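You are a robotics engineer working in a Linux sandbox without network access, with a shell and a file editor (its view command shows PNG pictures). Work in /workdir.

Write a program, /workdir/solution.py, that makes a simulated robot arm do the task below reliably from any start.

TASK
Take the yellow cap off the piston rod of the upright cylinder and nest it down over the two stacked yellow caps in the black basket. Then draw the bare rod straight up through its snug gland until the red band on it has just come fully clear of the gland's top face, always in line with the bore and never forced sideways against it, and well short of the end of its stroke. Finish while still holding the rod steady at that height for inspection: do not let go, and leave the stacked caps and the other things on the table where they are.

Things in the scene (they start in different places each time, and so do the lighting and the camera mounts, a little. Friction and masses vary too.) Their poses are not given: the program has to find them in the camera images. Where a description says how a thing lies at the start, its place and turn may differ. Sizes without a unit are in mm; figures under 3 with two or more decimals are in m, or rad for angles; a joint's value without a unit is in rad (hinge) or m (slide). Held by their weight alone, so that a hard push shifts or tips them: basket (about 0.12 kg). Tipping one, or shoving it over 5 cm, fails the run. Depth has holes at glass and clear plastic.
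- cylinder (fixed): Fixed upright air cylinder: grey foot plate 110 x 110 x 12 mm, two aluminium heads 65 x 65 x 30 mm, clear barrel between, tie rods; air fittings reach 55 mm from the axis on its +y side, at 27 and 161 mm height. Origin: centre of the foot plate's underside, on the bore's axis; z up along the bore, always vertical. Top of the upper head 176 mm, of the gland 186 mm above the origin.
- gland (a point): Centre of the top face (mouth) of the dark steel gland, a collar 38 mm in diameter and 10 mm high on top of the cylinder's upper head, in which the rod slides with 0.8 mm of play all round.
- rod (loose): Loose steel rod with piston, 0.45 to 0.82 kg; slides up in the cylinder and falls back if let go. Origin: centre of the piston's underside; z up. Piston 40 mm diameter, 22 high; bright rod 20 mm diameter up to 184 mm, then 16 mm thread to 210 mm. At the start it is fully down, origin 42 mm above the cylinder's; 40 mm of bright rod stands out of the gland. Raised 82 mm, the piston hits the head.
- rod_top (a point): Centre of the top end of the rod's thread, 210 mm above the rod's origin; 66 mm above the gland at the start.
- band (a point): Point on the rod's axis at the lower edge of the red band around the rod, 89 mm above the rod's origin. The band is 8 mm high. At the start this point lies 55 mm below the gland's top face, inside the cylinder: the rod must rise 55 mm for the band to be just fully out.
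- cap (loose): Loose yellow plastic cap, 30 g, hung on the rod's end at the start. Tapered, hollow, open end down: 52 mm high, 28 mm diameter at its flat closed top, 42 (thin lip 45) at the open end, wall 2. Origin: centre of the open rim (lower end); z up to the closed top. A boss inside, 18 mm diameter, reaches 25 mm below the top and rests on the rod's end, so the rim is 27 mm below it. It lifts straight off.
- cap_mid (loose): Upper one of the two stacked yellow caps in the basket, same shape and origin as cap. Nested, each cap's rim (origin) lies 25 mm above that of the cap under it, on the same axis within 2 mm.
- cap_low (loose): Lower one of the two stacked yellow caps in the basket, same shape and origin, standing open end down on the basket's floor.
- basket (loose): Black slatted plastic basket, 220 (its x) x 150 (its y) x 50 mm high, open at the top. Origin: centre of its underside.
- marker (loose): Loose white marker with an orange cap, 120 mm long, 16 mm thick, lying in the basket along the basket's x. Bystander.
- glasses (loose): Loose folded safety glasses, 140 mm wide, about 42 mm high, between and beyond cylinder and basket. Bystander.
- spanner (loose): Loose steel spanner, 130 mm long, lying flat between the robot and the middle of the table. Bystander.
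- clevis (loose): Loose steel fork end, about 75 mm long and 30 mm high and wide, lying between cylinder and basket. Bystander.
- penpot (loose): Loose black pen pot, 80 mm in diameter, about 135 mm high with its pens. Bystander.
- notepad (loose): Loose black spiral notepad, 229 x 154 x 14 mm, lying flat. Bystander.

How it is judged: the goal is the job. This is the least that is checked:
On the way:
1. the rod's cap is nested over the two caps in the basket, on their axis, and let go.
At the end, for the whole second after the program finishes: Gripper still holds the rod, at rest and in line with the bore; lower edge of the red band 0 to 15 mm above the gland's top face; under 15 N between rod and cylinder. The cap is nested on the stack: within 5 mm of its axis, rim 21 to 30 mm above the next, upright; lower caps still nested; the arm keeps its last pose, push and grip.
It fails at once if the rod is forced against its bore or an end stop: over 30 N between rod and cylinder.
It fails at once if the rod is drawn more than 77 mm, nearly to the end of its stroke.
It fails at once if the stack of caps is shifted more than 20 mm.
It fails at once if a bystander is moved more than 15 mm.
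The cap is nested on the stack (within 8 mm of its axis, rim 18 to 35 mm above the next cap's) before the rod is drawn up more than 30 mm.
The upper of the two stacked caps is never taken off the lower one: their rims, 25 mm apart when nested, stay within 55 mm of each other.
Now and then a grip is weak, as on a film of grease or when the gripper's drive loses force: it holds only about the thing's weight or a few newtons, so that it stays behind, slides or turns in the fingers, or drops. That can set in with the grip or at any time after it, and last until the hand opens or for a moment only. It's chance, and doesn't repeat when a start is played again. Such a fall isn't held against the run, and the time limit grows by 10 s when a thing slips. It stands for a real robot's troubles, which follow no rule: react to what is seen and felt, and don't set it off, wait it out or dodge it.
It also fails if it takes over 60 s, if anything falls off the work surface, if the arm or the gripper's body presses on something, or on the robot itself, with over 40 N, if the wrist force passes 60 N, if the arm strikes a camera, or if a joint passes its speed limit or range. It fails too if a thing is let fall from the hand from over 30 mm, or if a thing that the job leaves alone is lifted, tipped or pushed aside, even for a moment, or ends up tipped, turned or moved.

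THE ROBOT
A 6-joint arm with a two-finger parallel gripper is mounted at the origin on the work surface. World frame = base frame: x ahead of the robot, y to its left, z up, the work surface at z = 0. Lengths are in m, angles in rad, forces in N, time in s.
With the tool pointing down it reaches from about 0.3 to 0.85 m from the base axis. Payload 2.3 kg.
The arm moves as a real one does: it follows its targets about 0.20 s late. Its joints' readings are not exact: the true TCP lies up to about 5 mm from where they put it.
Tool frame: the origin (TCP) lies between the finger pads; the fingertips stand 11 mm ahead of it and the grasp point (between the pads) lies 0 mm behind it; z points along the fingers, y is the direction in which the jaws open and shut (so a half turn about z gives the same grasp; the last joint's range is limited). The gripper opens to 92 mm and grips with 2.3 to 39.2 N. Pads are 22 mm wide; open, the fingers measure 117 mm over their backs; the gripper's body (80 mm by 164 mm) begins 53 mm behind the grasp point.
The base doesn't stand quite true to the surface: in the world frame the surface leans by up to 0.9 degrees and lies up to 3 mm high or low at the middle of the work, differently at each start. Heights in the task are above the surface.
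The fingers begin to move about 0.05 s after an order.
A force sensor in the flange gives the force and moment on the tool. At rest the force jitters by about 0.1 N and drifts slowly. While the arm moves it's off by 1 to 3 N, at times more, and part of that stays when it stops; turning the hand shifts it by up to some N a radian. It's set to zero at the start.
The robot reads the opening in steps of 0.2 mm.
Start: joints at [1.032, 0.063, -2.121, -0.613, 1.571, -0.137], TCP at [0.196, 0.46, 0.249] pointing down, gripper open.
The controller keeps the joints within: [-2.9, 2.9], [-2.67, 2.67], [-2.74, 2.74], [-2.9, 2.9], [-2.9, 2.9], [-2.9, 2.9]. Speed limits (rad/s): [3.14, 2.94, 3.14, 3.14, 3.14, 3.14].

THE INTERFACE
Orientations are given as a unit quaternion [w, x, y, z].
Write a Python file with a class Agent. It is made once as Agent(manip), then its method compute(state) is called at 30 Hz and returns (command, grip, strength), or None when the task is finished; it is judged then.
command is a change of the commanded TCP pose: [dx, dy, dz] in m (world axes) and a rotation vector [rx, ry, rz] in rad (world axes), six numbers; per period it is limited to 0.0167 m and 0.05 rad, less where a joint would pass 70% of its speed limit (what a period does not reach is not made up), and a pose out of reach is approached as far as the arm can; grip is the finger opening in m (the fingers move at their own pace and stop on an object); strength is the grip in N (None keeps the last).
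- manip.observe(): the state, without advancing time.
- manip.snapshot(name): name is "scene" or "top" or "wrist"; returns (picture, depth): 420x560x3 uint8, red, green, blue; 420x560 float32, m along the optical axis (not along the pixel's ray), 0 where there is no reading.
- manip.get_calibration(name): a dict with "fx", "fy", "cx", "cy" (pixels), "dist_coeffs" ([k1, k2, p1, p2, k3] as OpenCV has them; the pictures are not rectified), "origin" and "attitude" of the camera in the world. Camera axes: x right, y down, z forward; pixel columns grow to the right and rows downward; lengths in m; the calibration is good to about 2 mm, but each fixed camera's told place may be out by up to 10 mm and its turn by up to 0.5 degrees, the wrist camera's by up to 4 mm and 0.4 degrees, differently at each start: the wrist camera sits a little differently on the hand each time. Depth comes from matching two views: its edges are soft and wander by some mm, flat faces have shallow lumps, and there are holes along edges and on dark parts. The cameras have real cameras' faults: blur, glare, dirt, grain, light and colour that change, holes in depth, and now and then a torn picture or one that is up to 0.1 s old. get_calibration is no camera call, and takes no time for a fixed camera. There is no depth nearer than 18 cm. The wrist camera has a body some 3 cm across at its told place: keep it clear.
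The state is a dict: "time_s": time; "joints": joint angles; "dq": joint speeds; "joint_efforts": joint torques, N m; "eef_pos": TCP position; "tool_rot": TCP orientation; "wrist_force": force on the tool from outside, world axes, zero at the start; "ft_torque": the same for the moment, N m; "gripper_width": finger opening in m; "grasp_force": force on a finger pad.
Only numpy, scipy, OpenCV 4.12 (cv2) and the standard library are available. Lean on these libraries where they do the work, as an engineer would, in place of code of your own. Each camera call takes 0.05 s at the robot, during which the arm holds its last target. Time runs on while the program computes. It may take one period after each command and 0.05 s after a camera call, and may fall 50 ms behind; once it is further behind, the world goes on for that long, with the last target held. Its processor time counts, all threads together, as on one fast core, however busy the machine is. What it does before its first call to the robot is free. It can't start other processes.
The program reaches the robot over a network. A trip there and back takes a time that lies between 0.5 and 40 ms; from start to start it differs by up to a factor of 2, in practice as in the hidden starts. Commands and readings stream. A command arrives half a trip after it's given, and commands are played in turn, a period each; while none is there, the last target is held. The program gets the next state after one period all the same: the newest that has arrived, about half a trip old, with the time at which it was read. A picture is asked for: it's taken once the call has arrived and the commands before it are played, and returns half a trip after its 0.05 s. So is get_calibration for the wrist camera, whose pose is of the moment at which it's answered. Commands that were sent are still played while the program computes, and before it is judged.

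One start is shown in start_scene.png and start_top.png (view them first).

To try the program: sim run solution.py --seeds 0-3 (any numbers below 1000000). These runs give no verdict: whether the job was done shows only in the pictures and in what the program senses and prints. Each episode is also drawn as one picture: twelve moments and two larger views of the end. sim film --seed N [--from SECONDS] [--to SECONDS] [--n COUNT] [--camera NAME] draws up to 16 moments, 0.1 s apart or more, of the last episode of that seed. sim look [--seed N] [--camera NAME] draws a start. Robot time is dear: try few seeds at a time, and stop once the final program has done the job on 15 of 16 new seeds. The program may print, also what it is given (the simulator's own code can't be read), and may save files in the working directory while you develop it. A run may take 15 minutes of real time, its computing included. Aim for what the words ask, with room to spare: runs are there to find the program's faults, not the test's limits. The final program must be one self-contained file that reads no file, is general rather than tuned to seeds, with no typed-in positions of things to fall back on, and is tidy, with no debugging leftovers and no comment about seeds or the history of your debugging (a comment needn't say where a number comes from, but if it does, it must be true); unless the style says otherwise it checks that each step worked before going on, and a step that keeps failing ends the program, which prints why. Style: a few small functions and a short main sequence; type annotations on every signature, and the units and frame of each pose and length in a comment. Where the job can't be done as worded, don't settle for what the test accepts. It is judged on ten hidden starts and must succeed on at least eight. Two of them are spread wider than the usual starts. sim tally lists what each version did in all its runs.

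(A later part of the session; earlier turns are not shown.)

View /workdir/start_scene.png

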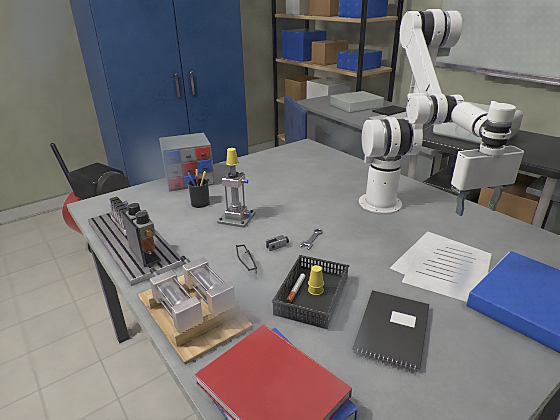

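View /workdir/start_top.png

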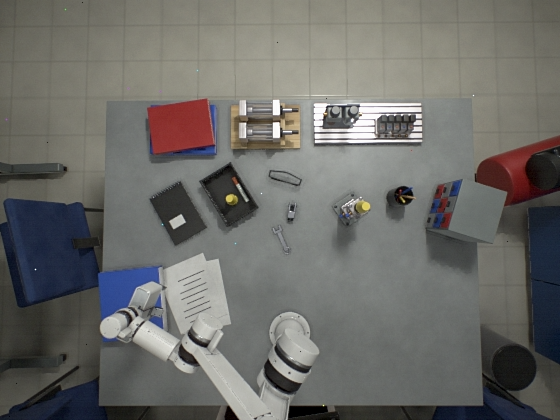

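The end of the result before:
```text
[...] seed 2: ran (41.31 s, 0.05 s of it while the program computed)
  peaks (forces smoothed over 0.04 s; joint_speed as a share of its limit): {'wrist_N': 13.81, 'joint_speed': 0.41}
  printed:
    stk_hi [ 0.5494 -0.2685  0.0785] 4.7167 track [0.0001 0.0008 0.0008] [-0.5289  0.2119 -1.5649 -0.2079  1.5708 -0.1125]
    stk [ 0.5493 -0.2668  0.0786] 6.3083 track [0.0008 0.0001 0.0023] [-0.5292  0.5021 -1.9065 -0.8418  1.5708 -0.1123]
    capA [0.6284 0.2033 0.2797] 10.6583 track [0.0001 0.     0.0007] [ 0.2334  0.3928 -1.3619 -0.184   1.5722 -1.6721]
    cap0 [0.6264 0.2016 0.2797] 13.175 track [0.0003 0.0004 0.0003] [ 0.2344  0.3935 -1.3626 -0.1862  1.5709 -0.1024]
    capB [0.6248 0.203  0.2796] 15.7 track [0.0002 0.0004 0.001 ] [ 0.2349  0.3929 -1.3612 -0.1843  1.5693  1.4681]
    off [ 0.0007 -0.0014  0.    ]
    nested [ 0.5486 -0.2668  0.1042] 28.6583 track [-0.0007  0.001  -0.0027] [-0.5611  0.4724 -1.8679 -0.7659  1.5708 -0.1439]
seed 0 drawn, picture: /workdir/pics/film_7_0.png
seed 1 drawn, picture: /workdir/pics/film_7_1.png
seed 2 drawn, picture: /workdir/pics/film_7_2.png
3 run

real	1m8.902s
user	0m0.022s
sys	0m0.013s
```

```bash
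cd /workdir; cat > v3.py <<'E'
import pickle,glob,cv2,numpy as np
np.set_printoptions(precision=2,suppress=True,linewidth=200)
for j,f in enumerate(sorted(glob.glob('d/q_*.pkl'))):
    log,shots=pickle.load(open(f,'rb'))
    ims=[]
    for t,n,im,d,c,st in shots:
        if t in('start','capB','pre'):continue
        im=im[:,:,::-1].copy();cv2.putText(im,t,(5,20),0,.7,(0,255,0),2);ims.append(im)
    while len(ims)%4: ims.append(ims[0]*0)
    cv2.imwrite('pics/q%d.png'%j,np.vstack([np.hstack(ims[i:i+4]) for i in range(0,len(ims),4)]))
    print(f)
    if j==1:
      for i,(t,p,st) in enumerate(log):
        if t in('close','lift','nest','rodclose','draw','hold') and i%2==0: print(t,round(st['time_s'],2),p*1000,(st['eef_pos']-p)*1000,st['wrist_force'],st['ft_torque'],round(st['gripper_width']*1000,1),round(st['grasp_force'],1))
E
python3 v3.py
```

View /workdir/pics/q1.png

View /workdir/pics/q2.png

```text
d/q_447132.pkl
d/q_452186.pkl
close 15.76 [ 607.92 -124.87  258.72] [0.4  0.36 1.31] [-5.57  0.73 -0.36] [-0.02  0.03 -0.03] 91.7 0.0
close 15.82 [ 607.92 -124.87  258.72] [0.34 0.35 1.23] [-5.63  0.75 -0.43] [-0.01  0.04 -0.03] 91.7 0.0
close 15.89 [ 607.92 -124.87  258.72] [0.33 0.36 1.13] [-5.81  0.55 -0.54] [-0.02  0.02 -0.04] 86.6 0.0
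close 15.96 [ 607.92 -124.87  258.72] [0.33 0.39 0.98] [-5.97  0.56 -0.07] [-0.01  0.03 -0.03] 78.6 0.0
close 16.02 [ 607.92 -124.87  258.72] [0.29 0.38 0.79] [-6.09  0.48  0.06] [-0.02  0.03 -0.04] 70.2 0.0
close 16.09 [ 607.92 -124.87  258.72] [0.27 0.39 0.71] [-6.15  0.12 -0.06] [-0.02  0.03 -0.04] 61.5 0.0
close 16.16 [ 607.92 -124.87  258.72] [0.26 0.39 0.6 ] [-5.9   0.26 -0.07] [-0.02  0.02 -0.05] 52.8 0.0
close 16.23 [ 607.92 -124.87  258.72] [0.24 0.4  0.57] [-6.17  0.29  0.19] [-0.02  0.02 -0.04] 44.0 0.0
close 16.29 [ 607.92 -124.87  258.72] [0.25 0.37 0.64] [-6.12 -0.31  0.02] [-0.06  0.04 -0.04] 35.3 1.0
close 16.36 [ 607.92 -124.87  258.72] [0.24 0.38 0.54] [-5.99  0.2  -0.29] [-0.02  0.03 -0.05] 34.4 11.9
close 16.43 [ 607.92 -124.87  258.72] [0.2  0.38 0.49] [-5.87 -0.08  0.  ] [-0.03  0.02 -0.04] 34.4 11.9
close 16.49 [ 607.92 -124.87  258.72] [0.23 0.39 0.54] [-6.11  0.15  0.29] [-0.03  0.03 -0.04] 34.4 11.9
close 16.56 [ 607.92 -124.87  258.72] [0.24 0.4  0.52] [-5.98  0.05 -0.14] [-0.03  0.03 -0.05] 34.4 11.9
close 16.62 [ 607.92 -124.87  258.72] [0.23 0.41 0.49] [-5.98  0.08  0.07] [-0.02  0.03 -0.04] 34.4 11.9
close 16.69 [ 607.92 -124.87  258.72] [0.22 0.43 0.51] [-5.97 -0.02  0.25] [-0.03  0.02 -0.04] 34.4 11.9
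close 16.76 [ 607.92 -124.87  258.72] [0.24 0.42 0.51] [-6.   -0.02  0.05] [-0.03  0.02 -0.04] 34.4 11.9
close 16.82 [ 607.92 -124.87  258.72] [0.22 0.38 0.49] [-6.11 -0.08  0.11] [-0.03  0.02 -0.05] 34.4 11.9
close 16.89 [ 607.92 -124.87  258.72] [0.21 0.38 0.5 ] [-5.9   0.15  0.1 ] [-0.03  0.03 -0.05] 34.4 11.9
lift 17.09 [ 607.92 -124.87  259.07] [0.22 0.4  0.15] [-6.09 -0.05  0.08] [-0.03  0.02 -0.05] 34.4 11.9
lift 17.16 [ 607.92 -124.87  261.88] [ 0.21  0.42 -2.7 ] [-5.99  0.04  0.24] [-0.03  0.02 -0.05] 34.4 11.9
lift 17.23 [ 607.92 -124.87  267.27] [ 0.23  0.42 -8.04] [-6.18  0.08  0.03] [-0.03  0.03 -0.04] 34.4 11.9
lift 17.29 [ 607.92 -124.87  274.8 ] [  0.04   0.46 -15.56] [-5.58 -0.32  0.39] [-0.03 -0.01 -0.05] 34.4 11.9
lift 17.36 [ 607.92 -124.87  283.86] [ -0.81   0.74 -23.74] [-4.94 -0.09 -2.04] [-0.02  0.04 -0.03] 34.4 11.9
lift 17.43 [ 607.92 -124.87  293.72] [ -0.96   0.8  -29.37] [-5.7   0.15 -1.69] [-0.02  0.02 -0.03] 34.4 11.9
lift 17.49 [ 607.92 -124.87  303.58] [ -0.44   0.6  -31.59] [-4.85  0.06 -1.14] [-0.02  0.03 -0.03] 34.4 11.9
lift 17.56 [ 607.92 -124.87  312.64] [  0.16   0.43 -31.21] [-5.18  1.66 -1.22] [-0.01  0.02 -0.03] 34.4 11.9
lift 17.62 [ 607.92 -124.87  320.17] [  0.51   0.31 -28.88] [-5.98  1.   -0.61] [-0.01  0.03 -0.03] 34.4 11.9
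lift 17.69 [ 607.92 -124.87  325.56] [  0.7    0.26 -24.58] [-4.99  1.58 -0.89] [-0.01  0.04 -0.03] 34.4 11.9
lift 17.76 [ 607.92 -124.87  328.36] [  0.85   0.21 -18.29] [-5.58  1.06 -0.09] [-0.01  0.03 -0.03] 34.4 11.9
lift 17.82 [ 607.92 -124.87  328.72] [  1.04   0.16 -10.65] [-4.73  1.43 -0.31] [-0.02  0.04 -0.02] 34.4 11.9
lift 17.89 [ 607.92 -124.87  328.72] [ 1.15  0.11 -4.58] [-4.6   1.36  0.29] [-0.01  0.03 -0.03] 34.4 11.9
lift 17.96 [ 607.92 -124.87  328.72] [ 1.06  0.13 -1.25] [-5.59  0.81 -0.82] [-0.01  0.03 -0.03] 34.4 11.9
lift 18.02 [ 607.92 -124.87  328.72] [ 0.7   0.27 -0.36] [-5.65  0.72 -0.6 ] [-0.01  0.03 -0.04] 34.4 11.9
lift 18.09 [ 607.92 -124.87  328.72] [ 0.19  0.42 -0.73] [-5.19  0.32 -0.58] [-0.02  0.03 -0.03] 34.4 11.9
nest 21.02 [481.32 131.66 130.72] [0.83 0.4  5.18] [-3.48 -0.78 -0.45] [-0.02  0.02 -0.01] 34.4 11.9
nest 21.09 [481.32 131.66 127.72] [0.7  0.4  7.75] [-3.47 -1.23 -0.36] [-0.02  0.02 -0.02] 34.4 11.9
nest 21.16 [481.32 131.66 124.72] [0.91 0.46 9.98] [-3.01 -0.81 -0.6 ] [-0.02  0.02 -0.01] 34.4 11.9
nest 21.23 [481.32 131.66 121.72] [ 0.94  0.47 11.03] [-3.51 -1.   -0.68] [-0.02  0.01 -0.01] 34.4 11.9
nest 21.29 [481.32 131.66 118.72] [ 0.63  0.45 10.94] [-3.08  0.45 -0.16] [-0.01  0.01  0.  ] 34.4 11.9
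nest 21.36 [481.32 131.66 115.72] [ 0.3   0.42 10.48] [-3.79 -0.77 -0.23] [-0.02  0.01 -0.01] 34.4 11.9
nest 21.43 [481.32 131.66 112.72] [ 0.04  0.39 10.11] [-3.39 -0.49  0.25] [-0.02  0.01 -0.01] 34.4 11.9
nest 21.49 [481.32 131.66 109.72] [-0.    0.38 10.03] [-3.97 -0.09 -0.2 ] [-0.01  0.    0.  ] 34.4 11.9
nest 21.56 [481.32 131.66 106.72] [ 0.11  0.39 10.23] [-2.98 -0.6   0.27] [-0.02 -0.   -0.01] 34.4 11.9
nest 21.62 [481.32 131.66 103.72] [ 0.2   0.4  10.43] [-3.92 -1.23 -0.39] [-0.02  0.01 -0.02] 34.4 11.9
nest 21.69 [481.32 131.66 100.72] [ 0.25  0.39 10.55] [-3.72 -0.3   0.54] [-0.02  0.01 -0.01] 34.4 11.9
nest 21.76 [481.32 131.66  97.72] [ 0.26  0.39 10.57] [-2.91 -0.34  0.27] [-0.02  0.01 -0.  ] 34.4 11.9
nest 21.82 [481.32 131.66  96.92] [0.28 0.39 8.45] [-3.29  0.06  1.08] [-0.01  0.   -0.  ] 34.4 11.9
nest 21.89 [481.32 131.66  96.12] [0.24 0.41 6.26] [-4.39 -1.02  0.27] [-0.02  0.01 -0.01] 34.4 11.9
nest 21.96 [481.32 131.66  95.32] [-0.04  0.36  4.31] [-4.13 -0.55 -0.92] [-0.02  0.02 -0.01] 34.4 11.9
nest 22.02 [481.32 131.66  94.52] [-0.14  0.36  3.32] [-3.49 -0.61 -0.72] [-0.02  0.02 -0.01] 34.4 11.9
nest 22.09 [481.32 131.66  93.72] [0.04 0.37 3.25] [-3.07 -0.2  -0.09] [-0.01  0.01 -0.  ] 34.4 11.9
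nest 22.16 [481.32 131.66  92.92] [0.31 0.4  3.55] [-3.19 -0.28 -0.22] [-0.01  0.   -0.  ] 34.4 11.9
nest 22.23 [481.32 131.66  92.12] [0.46 0.46 3.77] [-3.   -0.68 -0.  ] [-0.02  0.01 -0.02] 34.4 11.9
nest 22.29 [481.32 131.66  91.32] [0.48 0.43 3.79] [-3.16 -0.58  0.33] [-0.02  0.   -0.01] 34.4 11.9
nest 22.36 [481.32 131.66  90.52] [0.44 0.4  3.68] [-3.43 -0.49  0.18] [-0.02  0.01 -0.  ] 34.4 11.9
nest 22.43 [481.32 131.66  89.72] [0.36 0.43 3.54] [-3.34 -0.5  -0.15] [-0.01  0.01 -0.01] 34.4 11.9
nest 22.49 [481.32 131.66  88.92] [0.32 0.4  3.41] [-3.51 -0.62  0.7 ] [-0.01 -0.   -0.01] 34.4 11.9
nest 22.56 [481.32 131.66  88.12] [0.28 0.39 3.32] [-3.26 -0.4   0.63] [-0.02 -0.   -0.01] 34.4 11.9
nest 22.62 [481.32 131.66  87.32] [0.28 0.39 3.31] [-4.1  -0.17  0.55] [-0.01  0.   -0.  ] 34.4 11.9
nest 22.69 [481.32 131.66  86.52] [0.3  0.39 3.3 ] [-3.25 -0.31  0.54] [-0.01 -0.   -0.01] 34.4 11.9
nest 22.76 [481.32 131.66  85.72] [0.34 0.44 3.37] [-3.54 -0.15  4.13] [ 0.04  0.09 -0.  ] 34.4 12.1
nest 22.82 [481.32 131.66  85.72] [0.95 0.49 3.26] [-4.79 -0.17  9.34] [ 0.05  0.37 -0.  ] 34.4 12.5
nest 22.89 [481.32 131.66  85.72] [1.44 0.58 3.16] [-5.64  0.49 13.84] [0.06 0.57 0.  ] 34.4 12.8
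nest 22.96 [481.32 131.66  85.72] [1.81 0.63 3.12] [-6.62  0.5  16.94] [0.07 0.68 0.01] 34.4 13.0
nest 23.02 [481.32 131.66  85.72] [2.   0.66 3.11] [-7.26  0.34 17.62] [0.06 0.72 0.02] 34.4 13.0
nest 23.09 [481.32 131.66  85.72] [2.1  0.69 3.15] [-7.39  0.67 17.64] [0.08 0.73 0.02] 34.4 13.0
nest 23.16 [481.32 131.66  85.72] [2.14 0.68 3.15] [-7.17  0.31 17.79] [0.07 0.72 0.01] 34.4 13.0
nest 23.23 [481.32 131.66  85.72] [2.13 0.72 3.14] [-7.06  0.47 17.66] [0.07 0.72 0.01] 34.4 13.0
nest 23.29 [481.32 131.66  85.72] [1.7  0.61 2.56] [-3.58  0.18  0.99] [-0.02  0.02  0.01] 36.5 0.0
nest 23.36 [481.32 131.66  85.72] [0.95 0.5  1.49] [-3.93 -0.31  0.76] [-0.01  0.01 -0.01] 43.6 0.0
nest 23.43 [481.32 131.66  85.72] [0.51 0.47 0.77] [-3.18 -0.07  0.19] [-0.02  0.01 -0.  ] 51.8 0.0
nest 23.49 [481.32 131.66  85.72] [0.32 0.43 0.46] [-3.18 -0.33  0.36] [-0.01  0.01  0.  ] 60.3 0.0
nest 23.56 [481.32 131.66  85.72] [0.27 0.4  0.39] [-3.35  0.13  0.33] [-0.01  0.    0.  ] 67.3 0.0
nest 23.62 [481.32 131.66  85.72] [0.21 0.41 0.33] [-3.18 -0.11  0.52] [-0.01  0.   -0.  ] 69.5 0.0
nest 23.69 [481.32 131.66  85.72] [0.16 0.42 0.3 ] [-3.01  0.13  0.21] [-0.01 -0.    0.  ] 69.9 0.0
nest 23.76 [481.32 131.66  85.72] [0.1  0.4  0.23] [-3.08  0.06  0.43] [-0.01  0.    0.  ] 69.9 0.0
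rodclose 29.23 [ 607.92 -124.87  214.72] [0.3  0.34 0.79] [-5.    1.47 -0.29] [-0.01  0.02 -0.01] 39.9 0.0
rodclose 29.29 [ 607.92 -124.86  214.72] [0.27 0.32 0.67] [-4.96  1.13 -0.2 ] [-0.01  0.02 -0.01] 37.8 0.0
rodclose 29.36 [ 607.91 -124.87  214.72] [0.29 0.34 0.67] [-4.85  1.08 -0.26] [-0.01  0.03 -0.02] 31.0 0.0
rodclose 29.43 [ 607.91 -124.87  214.72] [0.26 0.35 0.61] [-4.94  1.13 -0.07] [-0.01  0.02 -0.01] 22.7 0.0
rodclose 29.49 [ 607.91 -124.89  214.72] [0.26 0.31 0.63] [-4.9   0.5  -0.06] [-0.21  0.06 -0.01] 19.8 5.0
rodclose 29.56 [ 607.9  -124.92  214.72] [0.27 0.31 0.63] [-4.66  0.6   0.21] [-0.23  0.06 -0.01] 19.8 5.0
rodclose 29.62 [ 607.91 -124.94  214.72] [0.27 0.32 0.63] [-4.95  0.51  0.2 ] [-0.22  0.07 -0.02] 19.8 5.0
rodclose 29.69 [ 607.9  -124.97  214.72] [0.27 0.33 0.63] [-4.88  0.56  0.25] [-0.22  0.06 -0.01] 19.8 5.0
rodclose 29.76 [ 607.9  -125.    214.72] [0.27 0.38 0.62] [-4.94  0.43  0.26] [-0.22  0.07 -0.01] 19.8 5.0
rodclose 29.82 [ 607.9  -125.03  214.72] [0.27 0.38 0.61] [-4.86  0.39  0.53] [-0.22  0.07 -0.02] 19.8 5.0
rodclose 29.89 [ 607.89 -125.05  214.72] [0.29 0.45 0.65] [-4.93  0.36  0.81] [-0.22  0.07 -0.01] 19.8 5.0
rodclose 29.96 [ 607.89 -125.09  214.72] [0.29 0.47 0.65] [-4.95  0.53  0.71] [-0.23  0.07 -0.02] 19.8 5.0
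rodclose 30.02 [ 607.88 -125.11  214.72] [0.29 0.47 0.64] [-5.07  0.33  0.88] [-0.23  0.08 -0.01] 19.8 5.0
rodclose 30.09 [ 607.87 -125.14  214.72] [0.31 0.5  0.64] [-5.06  0.48  0.97] [-0.22  0.08 -0.01] 19.8 5.0
rodclose 30.16 [ 607.87 -125.17  214.72] [0.31 0.51 0.61] [-5.11  0.61  0.82] [-0.2   0.07 -0.02] 19.8 5.0
rodclose 30.23 [ 607.85 -125.19  214.72] [0.32 0.47 0.65] [-4.85  0.78  0.93] [-0.16  0.09 -0.01] 19.8 5.0
rodclose 30.29 [ 607.85 -125.2   214.72] [0.31 0.48 0.61] [-4.96  0.89  1.1 ] [-0.13  0.1  -0.01] 19.8 5.0
rodclose 30.36 [ 607.84 -125.21  214.72] [0.33 0.45 0.65] [-4.97  1.34  0.94] [-0.12  0.09 -0.01] 19.8 5.0
rodclose 30.43 [ 607.83 -125.21  214.72] [0.3  0.4  0.59] [-4.69  0.95  1.17] [-0.21  0.11 -0.  ] 19.1 39.0
rodclose 30.49 [ 607.83 -125.21  214.72] [0.3  0.41 0.59] [-4.82  1.28  0.88] [-0.19  0.11 -0.01] 19.1 39.0
rodclose 30.56 [ 607.83 -125.21  214.72] [0.34 0.38 0.65] [-4.89  1.34  1.22] [-0.19  0.12 -0.01] 19.1 39.0
rodclose 30.62 [ 607.82 -125.2   214.72] [0.35 0.4  0.63] [-4.81  1.37  1.22] [-0.18  0.11 -0.01] 19.1 39.0
rodclose 30.69 [ 607.82 -125.2   214.72] [0.32 0.41 0.6 ] [-4.84  1.39  1.17] [-0.19  0.11 -0.01] 19.1 39.0
rodclose 30.76 [ 607.82 -125.19  214.72] [0.33 0.39 0.63] [-4.71  1.31  1.1 ] [-0.18  0.11 -0.01] 19.1 39.0
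rodclose 30.82 [ 607.82 -125.18  214.72] [0.32 0.4  0.62] [-4.76  1.55  1.07] [-0.18  0.11 -0.01] 19.1 39.0
rodclose 30.89 [ 607.83 -125.17  214.72] [0.35 0.38 0.63] [-4.82  1.53  1.5 ] [-0.18  0.11 -0.  ] 19.1 39.0
rodclose 30.96 [ 607.83 -125.16  214.72] [0.32 0.37 0.62] [-4.74  1.42  1.61] [-0.18  0.11 -0.01] 19.1 39.0
rodclose 31.02 [ 607.83 -125.16  214.72] [0.33 0.37 0.64] [-4.96  1.39  1.73] [-0.17  0.11 -0.01] 19.1 39.0
rodclose 31.09 [ 607.83 -125.15  214.72] [0.32 0.37 0.61] [-4.79  1.42  2.07] [-0.18  0.11 -0.01] 19.1 39.0
rodclose 31.16 [ 607.83 -125.14  214.72] [0.31 0.35 0.62] [-4.76  1.33  1.75] [-0.19  0.11 -0.  ] 19.1 39.0
draw 31.36 [ 607.83 -125.14  216.1 ] [ 0.33  0.36 -0.76] [-4.86  1.27  1.97] [-0.18  0.11 -0.01] 19.1 39.0
draw 31.43 [ 607.82 -125.14  217.47] [ 0.35  0.35 -2.11] [-4.78  1.36  1.97] [-0.18  0.11 -0.01] 19.1 39.0
draw 31.49 [ 607.83 -125.13  218.85] [ 0.32  0.36 -3.51] [-4.97  1.28  1.81] [-0.19  0.09 -0.01] 19.1 39.0
draw 31.56 [ 607.83 -125.13  220.23] [-0.01  0.41 -4.86] [-3.72  0.63  1.85] [-0.32 -0.15 -0.01] 19.1 39.0
draw 31.62 [ 607.85 -125.14  221.61] [-0.76  0.7  -6.17] [ 0.41 -1.58 -7.16] [-0.68 -1.14 -0.01] 19.1 39.0
draw 31.69 [ 607.94 -125.19  222.99] [-1.22  0.84 -6.95] [  2.2   -1.62 -10.86] [-0.66 -1.6  -0.03] 19.1 39.0
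draw 31.76 [ 608.06 -125.24  224.36] [-1.27  0.89 -7.11] [ 0.5  -0.88 -9.18] [-0.49 -1.21 -0.04] 19.1 39.0
draw 31.82 [ 608.16 -125.29  225.74] [-1.36  0.91 -7.14] [-0.78 -0.83 -8.53] [-0.43 -1.09 -0.04] 19.1 39.0
draw 31.89 [ 608.24 -125.33  227.12] [-1.39  0.95 -7.14] [-0.84 -0.46 -9.07] [-0.39 -0.99 -0.03] 19.1 39.0
draw 31.96 [ 608.32 -125.37  228.5 ] [-1.45  0.98 -7.19] [-1.32 -0.01 -8.83] [-0.33 -0.87 -0.02] 19.1 39.0
draw 32.02 [ 608.38 -125.39  229.87] [-1.35  0.99 -6.97] [-2.44 -0.25 -8.59] [-0.25 -0.63 -0.03] 19.1 39.0
draw 32.09 [ 608.42 -125.42  231.25] [-1.13  0.92 -6.48] [-4.42  0.19 -8.36] [-0.12 -0.28 -0.04] 19.1 39.0
draw 32.16 [ 608.42 -125.44  232.63] [-0.86  0.86 -5.88] [-5.51  0.29 -7.79] [-0.11 -0.02 -0.04] 19.1 39.0
draw 32.23 [ 608.41 -125.46  234.01] [-0.61  0.78 -5.41] [-5.98 -0.13 -7.65] [-0.04  0.02 -0.04] 19.1 39.0
draw 32.29 [ 608.39 -125.48  235.39] [-0.33  0.75 -5.  ] [-5.33  0.19 -7.09] [-0.03  0.03 -0.04] 19.1 39.0
draw 32.36 [ 608.37 -125.5   236.76] [-0.14  0.68 -4.76] [-6.17  0.92 -6.89] [-0.03  0.02 -0.03] 19.1 39.0
draw 32.42 [ 608.35 -125.5   238.14] [ 0.02  0.64 -4.57] [-5.56  1.42 -7.38] [-0.03  0.02 -0.03] 19.1 39.0
draw 32.49 [ 608.33 -125.5   239.52] [ 0.11  0.6  -4.45] [-5.99  1.15 -7.39] [-0.04  0.04 -0.03] 19.1 39.0
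draw 32.56 [ 608.31 -125.51  240.9 ] [ 0.16  0.66 -4.42] [-5.61  0.35 -7.69] [-0.03  0.04 -0.03] 19.1 39.0
draw 32.62 [ 608.29 -125.53  242.27] [ 0.21  0.6  -4.35] [-5.79  0.38 -7.32] [-0.04  0.03 -0.04] 19.1 39.0
draw 32.69 [ 608.28 -125.54  243.65] [ 0.26  0.65 -4.26] [-5.86  0.28 -7.18] [-0.04  0.03 -0.03] 19.1 39.0
draw 32.76 [ 608.26 -125.56  245.03] [ 0.3   0.68 -4.22] [-6.23  0.54 -6.62] [-0.04  0.03 -0.04] 19.1 39.0
draw 32.83 [ 608.24 -125.57  246.41] [ 0.29  0.59 -4.24] [-5.3   0.81 -7.85] [-0.03  0.04 -0.03] 19.1 39.0
draw 32.89 [ 608.22 -125.58  247.79] [ 0.29  0.54 -4.19] [-5.35  0.64 -7.08] [-0.02  0.03 -0.04] 19.1 39.0
draw 32.96 [ 608.22 -125.59  249.16] [ 0.27  0.42 -4.17] [-5.39  0.61 -7.01] [-0.04  0.03 -0.02] 19.1 39.0
draw 33.02 [ 608.2  -125.61  250.54] [ 0.27  0.45 -4.18] [-5.88  0.57 -7.1 ] [-0.04  0.03 -0.04] 19.1 39.0
draw 33.09 [ 608.17 -125.62  251.92] [ 0.26  0.4  -4.16] [-6.16 -0.09 -7.72] [-0.04  0.04 -0.04] 19.1 39.0
draw 33.16 [ 608.15 -125.64  253.3 ] [ 0.29  0.44 -4.16] [-5.82  0.63 -7.14] [-0.03  0.03 -0.04] 19.1 39.0
draw 33.23 [ 608.13 -125.66  254.67] [ 0.32  0.46 -4.14] [-5.63  0.34 -6.7 ] [-0.03  0.03 -0.03] 19.1 39.0
draw 33.29 [ 608.12 -125.67  256.05] [ 0.29  0.44 -4.15] [-5.17  0.23 -7.  ] [-0.05  0.03 -0.03] 19.1 39.0
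draw 33.36 [ 608.11 -125.69  257.43] [ 0.29  0.42 -4.14] [-5.55  0.38 -7.55] [-0.03  0.04 -0.04] 19.1 39.0
draw 33.42 [ 608.1  -125.71  258.81] [ 0.25  0.46 -4.17] [-5.65  0.65 -7.8 ] [-0.03  0.04 -0.04] 19.1 39.0
draw 33.49 [ 608.08 -125.72  260.19] [ 0.28  0.45 -4.14] [-6.18  0.93 -7.69] [-0.03  0.04 -0.03] 19.1 39.0
draw 33.56 [ 608.05 -125.73  261.56] [ 0.29  0.45 -4.16] [-6.16  0.87 -7.65] [-0.03  0.04 -0.04] 19.1 39.0
draw 33.62 [ 608.02 -125.73  262.94] [ 0.31  0.42 -4.15] [-5.89  0.68 -7.33] [-0.03  0.04 -0.04] 19.1 39.0
draw 33.69 [ 608.   -125.74  264.32] [ 0.32  0.43 -4.13] [-5.11  0.83 -7.37] [-0.03  0.04 -0.04] 19.1 39.0
draw 33.76 [ 608.   -125.75  265.7 ] [ 0.29  0.42 -4.16] [-5.17  0.59 -7.95] [-0.04  0.02 -0.03] 19.1 39.0
draw 33.83 [ 607.99 -125.77  267.07] [ 0.28  0.44 -4.15] [-5.04  0.89 -7.55] [-0.03  0.04 -0.03] 19.1 39.0
draw 33.89 [ 607.98 -125.77  268.45] [ 0.27  0.41 -4.14] [-5.5   0.33 -7.75] [-0.03  0.04 -0.03] 19.1 39.0
draw 33.96 [ 607.96 -125.78  269.83] [ 0.3   0.43 -4.09] [-5.15 -0.09 -7.84] [-0.03  0.04 -0.04] 19.1 39.0
draw 34.02 [ 607.96 -125.81  271.21] [ 0.26  0.42 -4.13] [-5.01 -0.45 -7.96] [-0.04  0.03 -0.04] 19.1 39.0
draw 34.09 [ 607.96 -125.84  272.59] [ 0.27  0.46 -4.13] [-5.19  0.35 -7.49] [-0.04  0.03 -0.03] 19.1 39.0
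draw 34.16 [ 607.95 -125.86  273.96] [ 0.27  0.44 -4.1 ] [-5.53  0.62 -7.67] [-0.03  0.03 -0.03] 19.1 39.0
draw 34.23 [ 607.94 -125.87  275.34] [ 0.27  0.45 -4.17] [-5.7   0.41 -7.29] [-0.03  0.02 -0.03] 19.1 39.0
draw 34.29 [ 607.92 -125.89  276.72] [ 0.28  0.46 -4.16] [-5.55 -0.01 -7.2 ] [-0.04  0.03 -0.04] 19.1 39.0
hold 34.36 [ 607.92 -125.89  276.72] [ 0.28  0.43 -2.76] [-5.44 -0.3  -6.91] [-0.04  0.03 -0.04] 19.1 39.0
hold 34.42 [ 607.92 -125.89  276.72] [ 0.29  0.4  -1.37] [-5.6   0.19 -7.58] [-0.04  0.04 -0.04] 19.1 39.0
hold 34.49 [ 607.92 -125.89  276.72] [ 0.38  0.33 -0.2 ] [-5.62  0.14 -7.08] [-0.03  0.04 -0.04] 19.1 39.0
hold 34.56 [ 607.92 -125.89  276.72] [0.41 0.36 0.41] [-5.36  0.42 -6.82] [-0.03  0.01 -0.03] 19.1 39.0
hold 34.62 [ 607.92 -125.89  276.72] [0.34 0.37 0.49] [-5.45  0.39 -6.55] [-0.04  0.03 -0.03] 19.1 39.0
hold 34.69 [ 607.92 -125.89  276.72] [0.2  0.39 0.38] [-5.7   0.43 -7.02] [-0.03  0.04 -0.04] 19.1 39.0
hold 34.76 [ 607.92 -125.89  276.72] [0.16 0.39 0.34] [-5.65  0.18 -7.21] [-0.04  0.04 -0.03] 19.1 39.0
hold 34.83 [ 607.92 -125.89  276.72] [0.14 0.4  0.28] [-5.43  0.28 -7.46] [-0.03  0.02 -0.04] 19.1 39.0
hold 34.89 [ 607.92 -125.89  276.72] [0.15 0.42 0.34] [-5.56  0.28 -7.24] [-0.03  0.04 -0.03] 19.1 39.0
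hold 34.96 [ 607.92 -125.89  276.72] [0.14 0.41 0.3 ] [-5.5   0.22 -7.2 ] [-0.03  0.03 -0.03] 19.1 39.0
d/q_458510.pkl
```

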